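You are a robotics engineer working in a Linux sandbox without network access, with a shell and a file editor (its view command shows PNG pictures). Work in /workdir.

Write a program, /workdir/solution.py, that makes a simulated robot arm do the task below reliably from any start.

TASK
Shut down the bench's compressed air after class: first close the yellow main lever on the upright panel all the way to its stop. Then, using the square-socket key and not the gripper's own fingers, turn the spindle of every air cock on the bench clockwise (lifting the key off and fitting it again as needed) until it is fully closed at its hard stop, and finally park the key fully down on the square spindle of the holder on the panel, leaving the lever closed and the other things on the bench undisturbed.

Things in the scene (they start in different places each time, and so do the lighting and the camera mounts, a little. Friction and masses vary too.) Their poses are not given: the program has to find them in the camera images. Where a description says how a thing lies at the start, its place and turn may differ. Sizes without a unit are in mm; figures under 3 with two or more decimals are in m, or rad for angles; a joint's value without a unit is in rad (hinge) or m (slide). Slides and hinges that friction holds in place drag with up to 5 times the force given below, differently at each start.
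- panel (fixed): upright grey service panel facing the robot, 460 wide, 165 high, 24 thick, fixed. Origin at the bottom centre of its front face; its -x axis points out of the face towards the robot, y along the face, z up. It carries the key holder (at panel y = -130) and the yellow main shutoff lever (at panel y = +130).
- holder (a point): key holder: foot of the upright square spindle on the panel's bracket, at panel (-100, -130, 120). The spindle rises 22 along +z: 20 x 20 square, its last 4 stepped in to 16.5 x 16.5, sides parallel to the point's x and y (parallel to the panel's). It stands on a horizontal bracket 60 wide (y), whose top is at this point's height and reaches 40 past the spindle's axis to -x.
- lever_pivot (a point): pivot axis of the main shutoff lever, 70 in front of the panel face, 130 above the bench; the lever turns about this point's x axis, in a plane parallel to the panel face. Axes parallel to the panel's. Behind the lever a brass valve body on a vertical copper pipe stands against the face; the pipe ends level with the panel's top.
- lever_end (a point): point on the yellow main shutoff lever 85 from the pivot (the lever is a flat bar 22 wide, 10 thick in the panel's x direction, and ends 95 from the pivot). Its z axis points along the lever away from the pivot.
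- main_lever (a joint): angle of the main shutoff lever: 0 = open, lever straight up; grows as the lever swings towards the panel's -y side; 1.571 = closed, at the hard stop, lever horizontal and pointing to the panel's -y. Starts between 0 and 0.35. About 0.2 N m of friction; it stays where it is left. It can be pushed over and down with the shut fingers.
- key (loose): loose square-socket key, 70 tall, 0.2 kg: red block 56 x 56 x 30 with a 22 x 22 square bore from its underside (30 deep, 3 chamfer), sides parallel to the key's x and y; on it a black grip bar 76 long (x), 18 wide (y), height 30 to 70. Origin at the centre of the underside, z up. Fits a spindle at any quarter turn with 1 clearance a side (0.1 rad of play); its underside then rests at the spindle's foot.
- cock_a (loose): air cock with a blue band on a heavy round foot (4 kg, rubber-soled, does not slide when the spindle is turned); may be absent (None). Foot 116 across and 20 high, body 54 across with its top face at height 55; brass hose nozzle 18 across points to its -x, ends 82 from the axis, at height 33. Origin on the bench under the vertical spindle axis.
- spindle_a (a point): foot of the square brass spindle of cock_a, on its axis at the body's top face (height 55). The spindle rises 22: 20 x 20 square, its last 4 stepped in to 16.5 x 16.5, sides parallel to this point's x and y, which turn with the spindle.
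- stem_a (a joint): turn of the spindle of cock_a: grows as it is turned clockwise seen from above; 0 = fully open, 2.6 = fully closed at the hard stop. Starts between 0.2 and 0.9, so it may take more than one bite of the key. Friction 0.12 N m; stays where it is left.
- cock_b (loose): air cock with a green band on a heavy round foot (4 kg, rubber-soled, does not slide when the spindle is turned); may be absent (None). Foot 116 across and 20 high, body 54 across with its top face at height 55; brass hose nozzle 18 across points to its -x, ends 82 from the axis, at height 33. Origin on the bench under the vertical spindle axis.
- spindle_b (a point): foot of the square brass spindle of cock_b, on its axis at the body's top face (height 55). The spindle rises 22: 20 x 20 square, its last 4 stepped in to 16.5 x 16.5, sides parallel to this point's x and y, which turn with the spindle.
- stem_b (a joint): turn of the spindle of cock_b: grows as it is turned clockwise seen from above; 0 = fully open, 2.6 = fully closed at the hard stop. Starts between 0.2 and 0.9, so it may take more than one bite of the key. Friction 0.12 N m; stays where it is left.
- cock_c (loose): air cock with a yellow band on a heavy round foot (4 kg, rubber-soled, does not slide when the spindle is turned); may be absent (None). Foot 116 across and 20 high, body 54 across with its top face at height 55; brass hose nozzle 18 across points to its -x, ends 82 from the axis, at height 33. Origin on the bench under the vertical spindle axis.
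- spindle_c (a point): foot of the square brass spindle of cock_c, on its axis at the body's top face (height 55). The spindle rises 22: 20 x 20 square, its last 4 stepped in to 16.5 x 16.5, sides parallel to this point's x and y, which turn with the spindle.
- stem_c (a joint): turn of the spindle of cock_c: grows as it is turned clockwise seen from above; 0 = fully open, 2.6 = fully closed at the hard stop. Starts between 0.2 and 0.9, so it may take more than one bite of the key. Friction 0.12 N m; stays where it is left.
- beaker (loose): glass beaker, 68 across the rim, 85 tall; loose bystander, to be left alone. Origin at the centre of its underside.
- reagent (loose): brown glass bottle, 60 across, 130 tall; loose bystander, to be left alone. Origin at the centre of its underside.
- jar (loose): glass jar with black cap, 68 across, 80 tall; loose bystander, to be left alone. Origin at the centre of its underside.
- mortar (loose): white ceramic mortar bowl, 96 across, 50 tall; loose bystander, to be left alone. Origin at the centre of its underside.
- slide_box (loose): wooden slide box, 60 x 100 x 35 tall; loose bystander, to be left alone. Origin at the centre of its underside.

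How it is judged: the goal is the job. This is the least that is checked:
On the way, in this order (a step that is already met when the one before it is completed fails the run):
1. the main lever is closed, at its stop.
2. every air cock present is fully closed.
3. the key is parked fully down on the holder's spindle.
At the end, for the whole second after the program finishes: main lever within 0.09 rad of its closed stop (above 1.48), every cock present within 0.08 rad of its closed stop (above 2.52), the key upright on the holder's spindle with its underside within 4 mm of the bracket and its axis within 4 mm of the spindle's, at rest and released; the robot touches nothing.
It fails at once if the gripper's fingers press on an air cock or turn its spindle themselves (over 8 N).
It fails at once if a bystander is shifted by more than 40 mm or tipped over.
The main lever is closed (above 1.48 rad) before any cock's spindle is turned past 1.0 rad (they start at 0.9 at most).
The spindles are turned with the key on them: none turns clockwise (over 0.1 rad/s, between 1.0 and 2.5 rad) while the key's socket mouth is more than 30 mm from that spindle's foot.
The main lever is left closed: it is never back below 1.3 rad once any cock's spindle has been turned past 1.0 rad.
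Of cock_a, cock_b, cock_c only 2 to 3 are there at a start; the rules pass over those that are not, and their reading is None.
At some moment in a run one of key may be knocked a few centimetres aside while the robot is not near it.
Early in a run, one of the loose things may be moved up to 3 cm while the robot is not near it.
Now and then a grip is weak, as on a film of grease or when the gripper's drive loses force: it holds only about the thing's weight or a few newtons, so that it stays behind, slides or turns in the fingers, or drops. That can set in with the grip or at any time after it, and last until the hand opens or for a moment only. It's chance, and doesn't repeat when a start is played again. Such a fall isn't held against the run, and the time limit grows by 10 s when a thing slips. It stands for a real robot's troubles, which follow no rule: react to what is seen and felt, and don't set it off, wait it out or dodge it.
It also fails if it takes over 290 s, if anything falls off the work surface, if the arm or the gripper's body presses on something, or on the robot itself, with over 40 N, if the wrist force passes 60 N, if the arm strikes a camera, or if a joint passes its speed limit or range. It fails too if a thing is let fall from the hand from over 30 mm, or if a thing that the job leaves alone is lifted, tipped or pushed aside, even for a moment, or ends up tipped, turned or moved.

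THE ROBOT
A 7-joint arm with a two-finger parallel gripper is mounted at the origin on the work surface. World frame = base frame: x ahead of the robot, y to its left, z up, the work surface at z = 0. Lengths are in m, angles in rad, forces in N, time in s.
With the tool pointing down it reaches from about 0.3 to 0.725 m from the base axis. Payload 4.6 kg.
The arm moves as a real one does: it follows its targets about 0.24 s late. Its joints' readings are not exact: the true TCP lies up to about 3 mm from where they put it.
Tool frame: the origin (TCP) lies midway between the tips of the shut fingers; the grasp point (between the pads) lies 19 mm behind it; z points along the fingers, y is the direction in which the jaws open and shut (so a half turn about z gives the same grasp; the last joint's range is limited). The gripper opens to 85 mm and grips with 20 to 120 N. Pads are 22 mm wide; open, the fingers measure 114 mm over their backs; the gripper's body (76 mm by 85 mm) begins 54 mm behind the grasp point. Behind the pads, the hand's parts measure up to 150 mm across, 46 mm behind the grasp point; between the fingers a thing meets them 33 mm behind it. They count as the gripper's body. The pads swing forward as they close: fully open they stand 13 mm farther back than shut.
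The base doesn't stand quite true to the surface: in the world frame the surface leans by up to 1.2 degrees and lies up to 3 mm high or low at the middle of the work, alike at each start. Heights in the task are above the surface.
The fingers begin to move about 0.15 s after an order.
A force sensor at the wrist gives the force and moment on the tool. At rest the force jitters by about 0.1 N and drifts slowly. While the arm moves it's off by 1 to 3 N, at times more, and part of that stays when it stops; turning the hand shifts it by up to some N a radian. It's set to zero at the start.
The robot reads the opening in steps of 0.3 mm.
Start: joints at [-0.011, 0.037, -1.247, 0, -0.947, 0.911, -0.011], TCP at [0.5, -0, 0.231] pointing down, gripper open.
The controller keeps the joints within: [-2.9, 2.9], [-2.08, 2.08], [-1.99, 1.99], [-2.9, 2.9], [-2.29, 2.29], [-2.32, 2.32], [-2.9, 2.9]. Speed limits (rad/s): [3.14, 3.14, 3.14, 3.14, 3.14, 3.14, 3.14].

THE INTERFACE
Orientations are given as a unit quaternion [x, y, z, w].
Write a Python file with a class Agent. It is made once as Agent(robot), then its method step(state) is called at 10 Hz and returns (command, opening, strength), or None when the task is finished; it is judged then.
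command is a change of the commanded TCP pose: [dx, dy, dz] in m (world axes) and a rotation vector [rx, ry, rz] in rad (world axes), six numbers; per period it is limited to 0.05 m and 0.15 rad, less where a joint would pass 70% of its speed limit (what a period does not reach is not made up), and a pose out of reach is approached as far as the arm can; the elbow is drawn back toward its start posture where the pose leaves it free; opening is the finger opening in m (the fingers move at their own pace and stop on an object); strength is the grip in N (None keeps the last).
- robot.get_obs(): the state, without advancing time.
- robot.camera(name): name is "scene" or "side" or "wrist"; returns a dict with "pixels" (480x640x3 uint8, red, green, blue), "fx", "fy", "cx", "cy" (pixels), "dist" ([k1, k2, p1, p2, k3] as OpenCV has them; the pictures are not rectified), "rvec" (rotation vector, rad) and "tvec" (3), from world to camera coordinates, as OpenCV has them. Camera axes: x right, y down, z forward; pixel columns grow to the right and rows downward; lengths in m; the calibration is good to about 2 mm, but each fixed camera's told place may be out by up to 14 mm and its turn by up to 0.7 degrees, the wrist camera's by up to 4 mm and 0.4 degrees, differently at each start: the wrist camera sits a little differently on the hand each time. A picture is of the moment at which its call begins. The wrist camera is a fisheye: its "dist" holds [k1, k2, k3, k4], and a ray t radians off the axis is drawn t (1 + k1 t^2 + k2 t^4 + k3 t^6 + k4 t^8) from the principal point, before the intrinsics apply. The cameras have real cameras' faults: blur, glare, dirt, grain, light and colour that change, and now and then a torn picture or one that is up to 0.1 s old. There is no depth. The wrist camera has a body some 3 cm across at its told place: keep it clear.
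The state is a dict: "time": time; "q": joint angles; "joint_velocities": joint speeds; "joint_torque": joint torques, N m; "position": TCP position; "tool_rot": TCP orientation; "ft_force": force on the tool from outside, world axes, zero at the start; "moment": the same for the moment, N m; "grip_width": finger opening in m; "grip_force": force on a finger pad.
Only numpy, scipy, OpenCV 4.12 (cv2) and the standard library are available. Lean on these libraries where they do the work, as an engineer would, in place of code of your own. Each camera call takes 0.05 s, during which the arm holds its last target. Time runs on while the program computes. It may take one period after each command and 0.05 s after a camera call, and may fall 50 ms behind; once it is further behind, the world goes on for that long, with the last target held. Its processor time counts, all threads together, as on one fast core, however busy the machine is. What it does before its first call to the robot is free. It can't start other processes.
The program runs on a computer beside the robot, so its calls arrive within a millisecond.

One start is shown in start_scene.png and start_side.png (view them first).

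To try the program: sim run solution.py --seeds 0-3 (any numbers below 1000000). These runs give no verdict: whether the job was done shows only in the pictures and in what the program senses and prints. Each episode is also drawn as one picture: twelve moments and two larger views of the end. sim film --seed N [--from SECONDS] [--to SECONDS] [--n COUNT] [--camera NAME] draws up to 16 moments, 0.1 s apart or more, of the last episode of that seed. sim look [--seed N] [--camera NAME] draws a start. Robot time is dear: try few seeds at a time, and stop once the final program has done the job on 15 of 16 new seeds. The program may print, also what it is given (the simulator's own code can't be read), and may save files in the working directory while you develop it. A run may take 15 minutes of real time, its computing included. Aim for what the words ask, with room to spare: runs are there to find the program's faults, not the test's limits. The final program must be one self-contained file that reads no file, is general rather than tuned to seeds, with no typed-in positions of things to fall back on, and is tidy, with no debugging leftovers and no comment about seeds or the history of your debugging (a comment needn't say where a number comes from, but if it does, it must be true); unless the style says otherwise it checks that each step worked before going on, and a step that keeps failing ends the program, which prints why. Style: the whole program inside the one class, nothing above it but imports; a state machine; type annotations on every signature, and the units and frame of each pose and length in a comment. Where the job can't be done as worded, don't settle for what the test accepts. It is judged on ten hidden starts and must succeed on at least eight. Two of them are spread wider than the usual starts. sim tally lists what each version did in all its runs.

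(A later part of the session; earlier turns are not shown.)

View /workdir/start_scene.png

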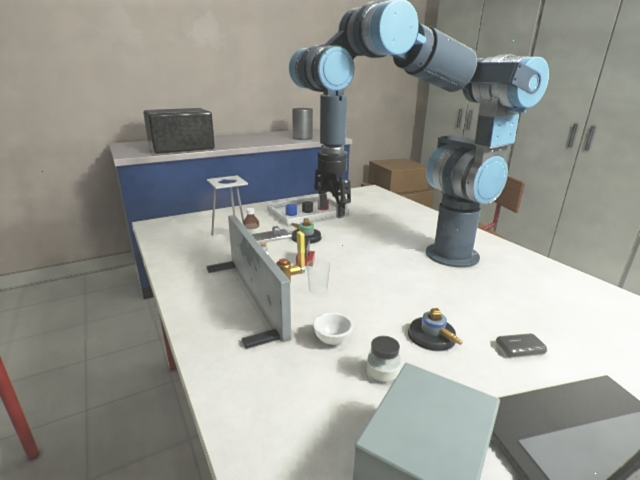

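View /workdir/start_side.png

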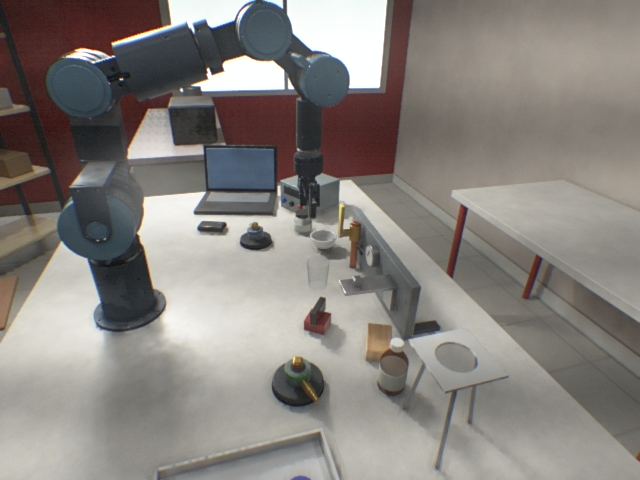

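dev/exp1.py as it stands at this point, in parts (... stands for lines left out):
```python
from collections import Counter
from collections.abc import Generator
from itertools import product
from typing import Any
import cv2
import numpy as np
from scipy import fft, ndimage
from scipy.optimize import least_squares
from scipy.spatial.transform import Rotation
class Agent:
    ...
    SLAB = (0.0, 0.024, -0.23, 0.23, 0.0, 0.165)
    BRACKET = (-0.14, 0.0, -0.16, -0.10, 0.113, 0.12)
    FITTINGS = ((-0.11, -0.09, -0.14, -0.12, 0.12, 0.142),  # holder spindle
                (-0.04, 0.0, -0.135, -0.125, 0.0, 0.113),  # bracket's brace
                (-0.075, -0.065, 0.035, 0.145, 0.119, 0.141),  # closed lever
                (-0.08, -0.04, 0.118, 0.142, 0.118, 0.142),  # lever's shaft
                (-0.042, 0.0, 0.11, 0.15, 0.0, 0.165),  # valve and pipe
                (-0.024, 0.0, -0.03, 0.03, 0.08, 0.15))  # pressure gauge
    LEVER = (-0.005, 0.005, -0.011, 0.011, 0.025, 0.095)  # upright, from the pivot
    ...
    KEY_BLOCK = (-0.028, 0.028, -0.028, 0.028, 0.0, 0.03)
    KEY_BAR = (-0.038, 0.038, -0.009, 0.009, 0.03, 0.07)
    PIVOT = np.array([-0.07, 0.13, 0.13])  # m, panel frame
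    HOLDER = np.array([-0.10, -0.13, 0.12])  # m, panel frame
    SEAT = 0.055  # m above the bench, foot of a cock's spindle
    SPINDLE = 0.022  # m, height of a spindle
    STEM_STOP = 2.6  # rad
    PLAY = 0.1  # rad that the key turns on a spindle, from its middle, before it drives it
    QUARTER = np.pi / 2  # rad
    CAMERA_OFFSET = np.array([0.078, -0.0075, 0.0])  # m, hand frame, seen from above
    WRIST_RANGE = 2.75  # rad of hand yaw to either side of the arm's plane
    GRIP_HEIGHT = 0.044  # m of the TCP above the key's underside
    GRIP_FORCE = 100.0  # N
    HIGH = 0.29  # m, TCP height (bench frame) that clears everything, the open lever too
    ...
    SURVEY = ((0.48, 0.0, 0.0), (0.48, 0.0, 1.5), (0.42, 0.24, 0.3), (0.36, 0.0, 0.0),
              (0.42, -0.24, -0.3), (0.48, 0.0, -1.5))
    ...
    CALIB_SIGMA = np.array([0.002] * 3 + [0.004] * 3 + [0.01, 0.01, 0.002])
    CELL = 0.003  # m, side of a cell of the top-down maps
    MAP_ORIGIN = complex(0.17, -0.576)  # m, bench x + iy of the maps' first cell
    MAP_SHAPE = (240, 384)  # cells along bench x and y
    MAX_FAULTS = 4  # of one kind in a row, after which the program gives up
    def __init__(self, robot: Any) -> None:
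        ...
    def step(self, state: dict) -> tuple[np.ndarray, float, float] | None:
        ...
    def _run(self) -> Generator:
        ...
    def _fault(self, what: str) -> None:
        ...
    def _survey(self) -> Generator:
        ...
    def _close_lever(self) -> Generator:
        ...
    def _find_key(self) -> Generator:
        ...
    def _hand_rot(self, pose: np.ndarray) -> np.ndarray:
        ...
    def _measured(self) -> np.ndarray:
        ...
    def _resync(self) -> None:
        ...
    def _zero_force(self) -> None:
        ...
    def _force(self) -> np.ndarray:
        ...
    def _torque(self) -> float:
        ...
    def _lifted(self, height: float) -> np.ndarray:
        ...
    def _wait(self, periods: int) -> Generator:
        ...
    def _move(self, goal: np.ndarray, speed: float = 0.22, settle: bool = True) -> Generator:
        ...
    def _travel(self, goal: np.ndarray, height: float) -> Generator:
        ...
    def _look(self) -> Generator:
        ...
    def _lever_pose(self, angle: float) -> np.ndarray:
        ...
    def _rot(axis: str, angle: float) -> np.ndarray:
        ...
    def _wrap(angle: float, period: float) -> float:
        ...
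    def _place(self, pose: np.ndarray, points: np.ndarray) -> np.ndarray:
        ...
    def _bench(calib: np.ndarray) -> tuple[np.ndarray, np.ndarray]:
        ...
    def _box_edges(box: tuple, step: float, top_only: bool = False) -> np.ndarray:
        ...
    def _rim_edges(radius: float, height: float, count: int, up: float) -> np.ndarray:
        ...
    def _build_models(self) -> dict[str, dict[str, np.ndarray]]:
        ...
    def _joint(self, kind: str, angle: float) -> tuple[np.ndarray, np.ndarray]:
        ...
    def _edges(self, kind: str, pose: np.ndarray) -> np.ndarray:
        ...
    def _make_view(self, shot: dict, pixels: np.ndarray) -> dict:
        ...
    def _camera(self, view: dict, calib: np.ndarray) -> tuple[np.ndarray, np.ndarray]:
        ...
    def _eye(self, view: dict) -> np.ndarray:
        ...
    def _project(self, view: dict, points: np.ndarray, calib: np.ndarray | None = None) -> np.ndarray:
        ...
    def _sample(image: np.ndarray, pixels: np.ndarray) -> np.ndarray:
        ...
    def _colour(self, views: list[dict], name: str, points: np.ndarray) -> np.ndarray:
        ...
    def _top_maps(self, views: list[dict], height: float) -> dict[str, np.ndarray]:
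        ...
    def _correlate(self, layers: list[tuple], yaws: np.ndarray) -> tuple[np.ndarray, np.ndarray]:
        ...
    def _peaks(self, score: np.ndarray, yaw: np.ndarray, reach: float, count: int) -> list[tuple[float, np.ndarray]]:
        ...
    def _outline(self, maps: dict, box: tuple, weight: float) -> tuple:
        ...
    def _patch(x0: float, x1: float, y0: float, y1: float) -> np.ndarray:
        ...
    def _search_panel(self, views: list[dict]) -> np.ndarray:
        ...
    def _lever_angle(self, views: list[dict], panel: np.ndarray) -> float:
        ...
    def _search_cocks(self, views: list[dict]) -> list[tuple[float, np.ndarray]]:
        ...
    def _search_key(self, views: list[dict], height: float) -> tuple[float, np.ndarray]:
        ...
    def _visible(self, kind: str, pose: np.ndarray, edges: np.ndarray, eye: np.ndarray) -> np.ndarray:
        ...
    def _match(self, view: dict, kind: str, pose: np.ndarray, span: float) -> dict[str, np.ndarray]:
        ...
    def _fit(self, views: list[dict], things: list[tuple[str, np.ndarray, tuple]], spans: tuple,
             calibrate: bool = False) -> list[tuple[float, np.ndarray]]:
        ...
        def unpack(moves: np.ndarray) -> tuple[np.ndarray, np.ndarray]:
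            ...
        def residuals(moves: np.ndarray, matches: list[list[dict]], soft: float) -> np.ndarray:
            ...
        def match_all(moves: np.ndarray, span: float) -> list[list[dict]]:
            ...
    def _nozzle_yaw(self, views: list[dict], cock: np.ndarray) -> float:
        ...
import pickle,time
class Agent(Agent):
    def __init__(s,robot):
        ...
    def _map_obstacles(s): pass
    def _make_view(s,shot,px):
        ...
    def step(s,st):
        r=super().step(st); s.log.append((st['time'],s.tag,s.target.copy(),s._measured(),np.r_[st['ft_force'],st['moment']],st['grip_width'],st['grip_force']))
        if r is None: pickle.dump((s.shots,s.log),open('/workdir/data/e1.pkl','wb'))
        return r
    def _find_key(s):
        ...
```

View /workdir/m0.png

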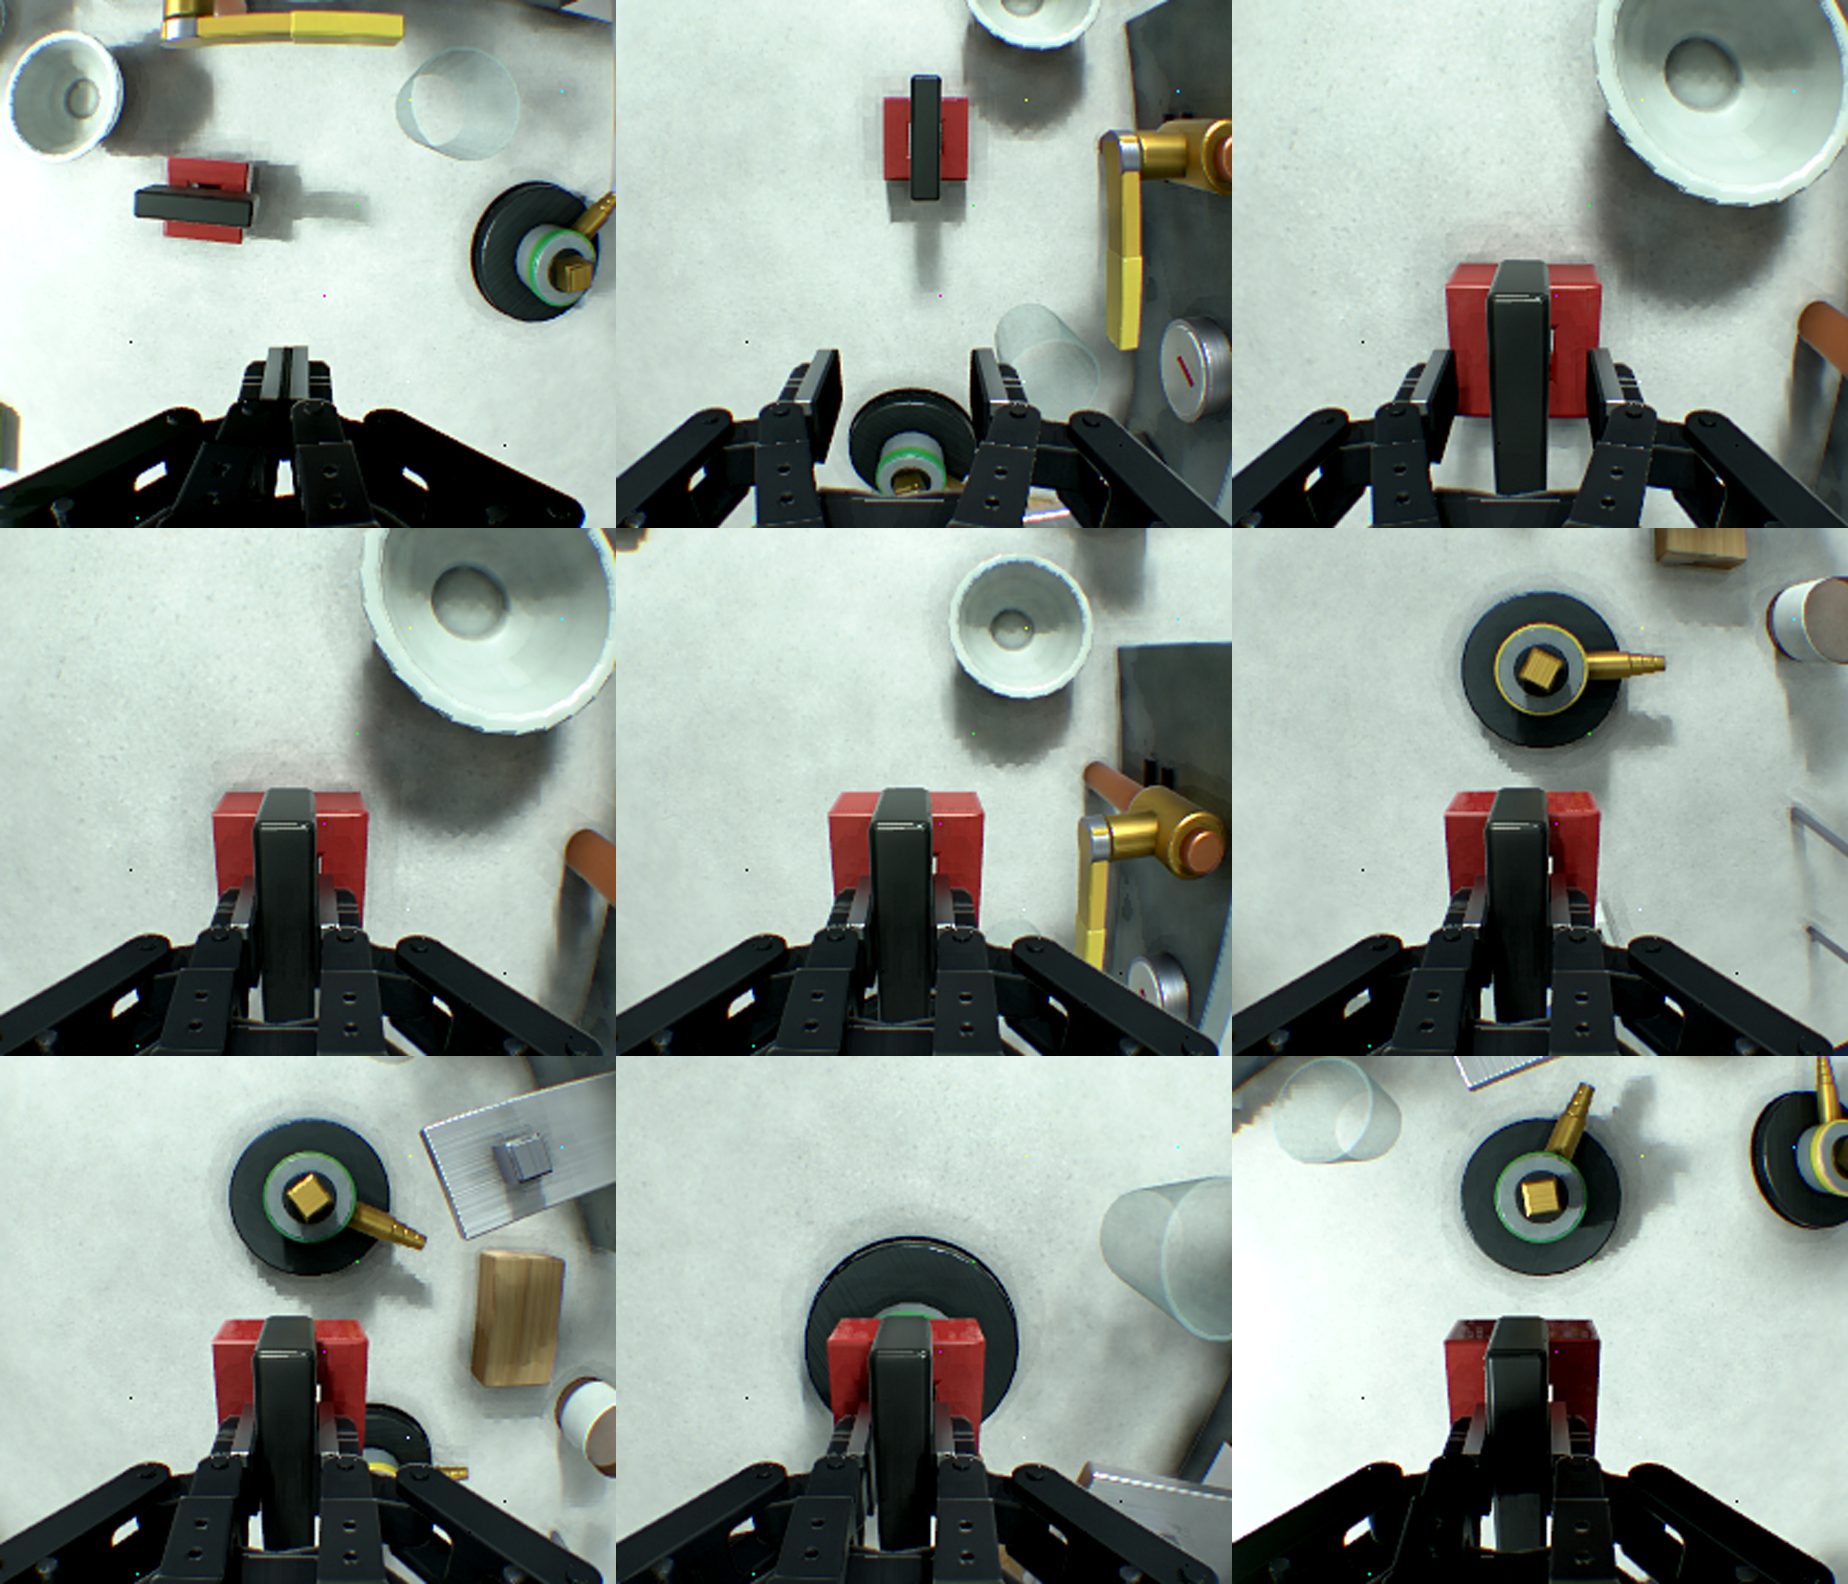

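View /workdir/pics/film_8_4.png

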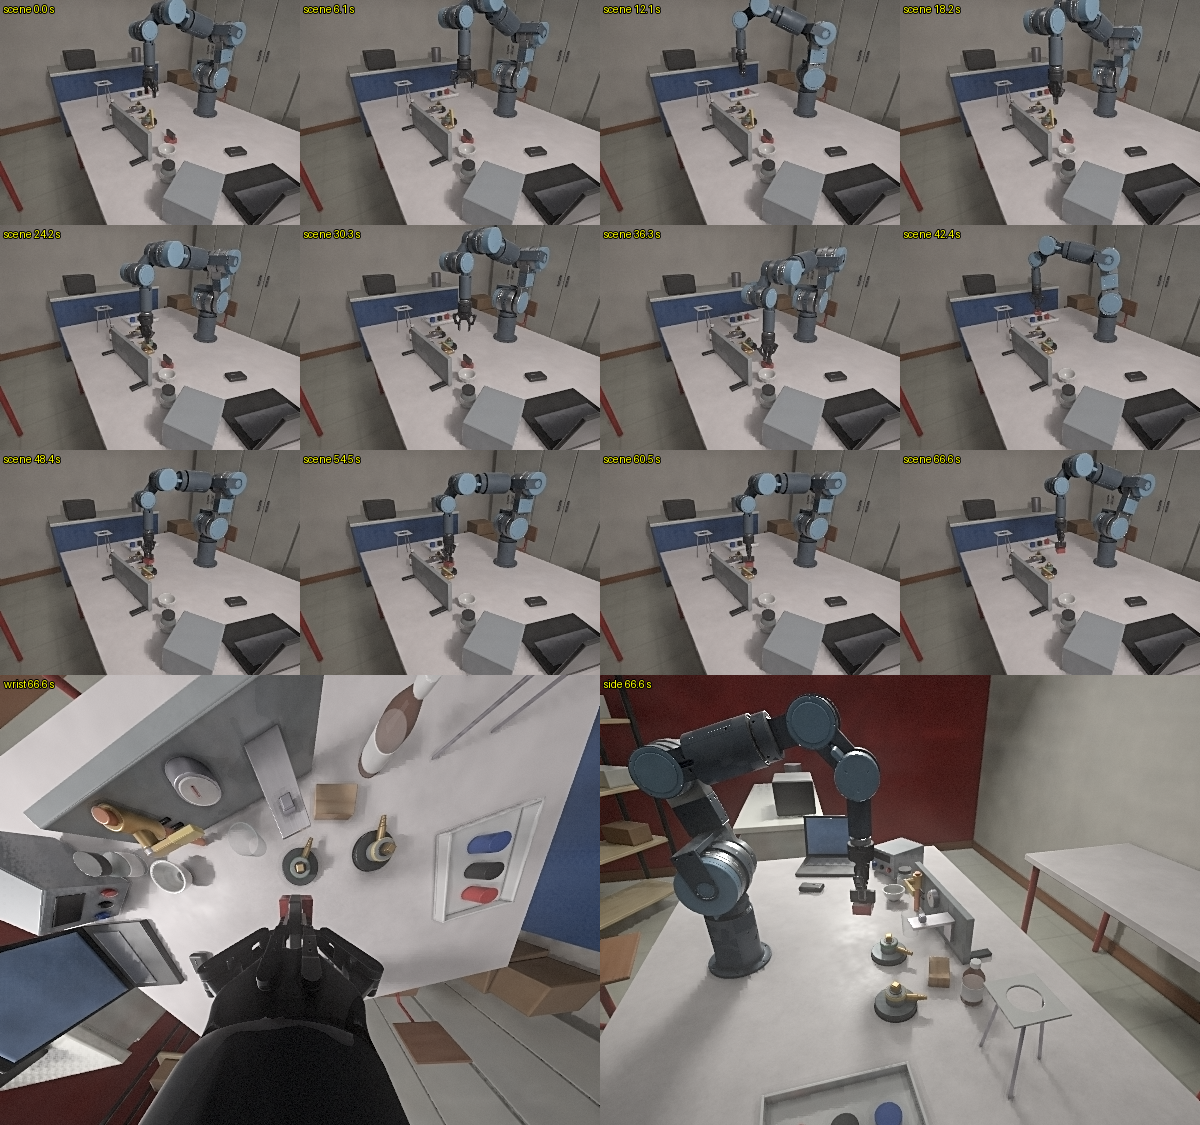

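```bash
cd /workdir; cat > dev/t5.py <<'E'
import pickle
exec(open('dev/exp1.py').read())
np.set_printoptions(precision=4,suppress=True,linewidth=150)
sh,log=pickle.load(open('data/e1.pkl','rb'))
a=Agent(None); a.obs=sh[0]['obs']
mk=lambda s:Agent.__mro__[1]._make_view(a,s,s['pixels'])
for s in sh[9:]:
    if s['tag'] in('side','scene'): continue
    a.calib=s['calib']; v=mk(s); h=s['hand']
    for d in ([0,0,0,0],[.004,0,0,0],[0,0,-.006,0],[0,0,0,.1]):
        g=np.r_[a._place(h,np.array([0,0,-.044])+d[:3]),h[3],d[3]]
        q,p=a._fit([v],[('key',g,(.005,.005,.005,0,.1))],(6,4,3,2,2))[0]
        print(s['tag'],round(q,2),((p[:3]-h[:3])@a._rot('z',h[3])*1000).round(1),round(p[4],3),end=' | ')
    print()
for i,p in ((13,[0.42258,-0.3162,0,2.84]),(14,[0.45628,-0.0941,0,2.38]),(16,[.45629,-.09364,0,2.38])):
    s=sh[i]; v=mk(s); t=np.arange(64)*np.pi/32
    ring=np.array([[np.c_[r*np.cos(t),r*np.sin(t),0*t+.073]] for r in (.010,.011,.012,.013)])[:,0]+p[:3]
    c=a._sample(v['image'],a._project(v,ring))
    for f in (c.sum(2),np.sqrt(c.sum(2)),c[...,0]-c[...,2],a._sample(v['yellow'],a._project(v,ring))):
        z=(f*np.exp(4j*t)).sum(); print(round((p[3]-(np.angle(z)/4-np.pi/4))%(np.pi/2),3),round(abs(z)/f.sum(),2),end=' | ')
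    print(a._nozzle_yaw([v],np.array(p)))
def boxes(w):
    h=w/2
    return [(-.011,.011,-h-.0145,h+.0145,0,.036),(-.014,.014,-h-.022,h+.022,.036,.044),(-.0195,.0195,-h-.034,h+.034,.044,.060),(-.0195,.0195,-h-.045,h+.045,.06,.075),(-.0195,.0195,-.068,.068,.075,.11),(-.038,.038,-.0425,.0425,.073,.1)]
ims=[]
for i,w in ((6,0),(10,.017),(7,.045)):
    s=sh[i]; v=mk(s); im=cv2.resize(np.clip((s['pixels'][230:430,120:520,::-1]/255.)**.5*255,0,255).astype(np.uint8),None,fx=3,fy=3)
    for b in boxes(w):
        x=np.array([[0.008,b[j],b[k]] for j,k in ((2,4),(2,5),(3,5),(3,4))])
        cv2.polylines(im,[((a._project(v,a._place(s['hand'],x))-[120,230]+.5)*3).astype(np.int32)],True,(0,0,255))
    ims.append(im)
cv2.imwrite('m0.png',np.vstack(ims))
E
python3 dev/t5.py
```

View /workdir/m0.png

```text
close 0.84 [ -2.    0.5 -45.4] 0.013 | close 0.85 [ -1.9   0.5 -45.3] 0.014 | close 0.86 [ -2.1   0.5 -45.9] 0.011 | close 0.85 [ -1.9   0.5 -45.4] 0.016 | 
lift 0.82 [ -2.    0.5 -45.5] 0.011 | lift 0.8 [ -1.9   0.5 -45.4] 0.011 | lift 0.82 [ -2.1   0.5 -46. ] 0.009 | lift 0.82 [ -1.9   0.5 -45.4] 0.013 | 
cock 0.85 [ -2.2   0.7 -46.4] 0.019 | cock 0.85 [ -2.2   0.7 -46.3] 0.019 | cock 0.85 [ -2.5   0.7 -47.1] 0.019 | cock 0.86 [ -2.2   0.7 -46.3] 0.021 | 
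cock 0.84 [ -2.    0.6 -46. ] 0.016 | cock 0.84 [ -2.    0.7 -45.9] 0.017 | cock 0.85 [ -2.2   0.7 -46.6] 0.015 | cock 0.84 [ -2.    0.6 -45.9] 0.018 | 
insert 0.69 [ -0.4   0.6 -42.7] -0.003 | insert 0.69 [ -0.3   0.6 -43. ] -0.005 | insert 0.7 [ -0.6   0.6 -43.7] -0.01 | insert 0.71 [ -0.4   0.6 -42.6] -0.001 | 
up 0.88 [ -1.4   0.6 -46.4] 0.011 | up 0.87 [ -1.4   0.6 -46.3] 0.011 | up 0.84 [ -1.5   0.6 -46.9] 0.009 | up 0.87 [ -1.4   0.6 -46.3] 0.012 | 
0.528 0.32 | 0.531 0.2 | 0.524 0.54 | 0.524 0.33 | 2.84
0.506 0.29 | 0.509 0.17 | 0.522 0.42 | 0.541 0.27 | 2.4
1.009 0.29 | 1.01 0.16 | 1.007 0.54 | 1.01 0.32 | 2.4
```

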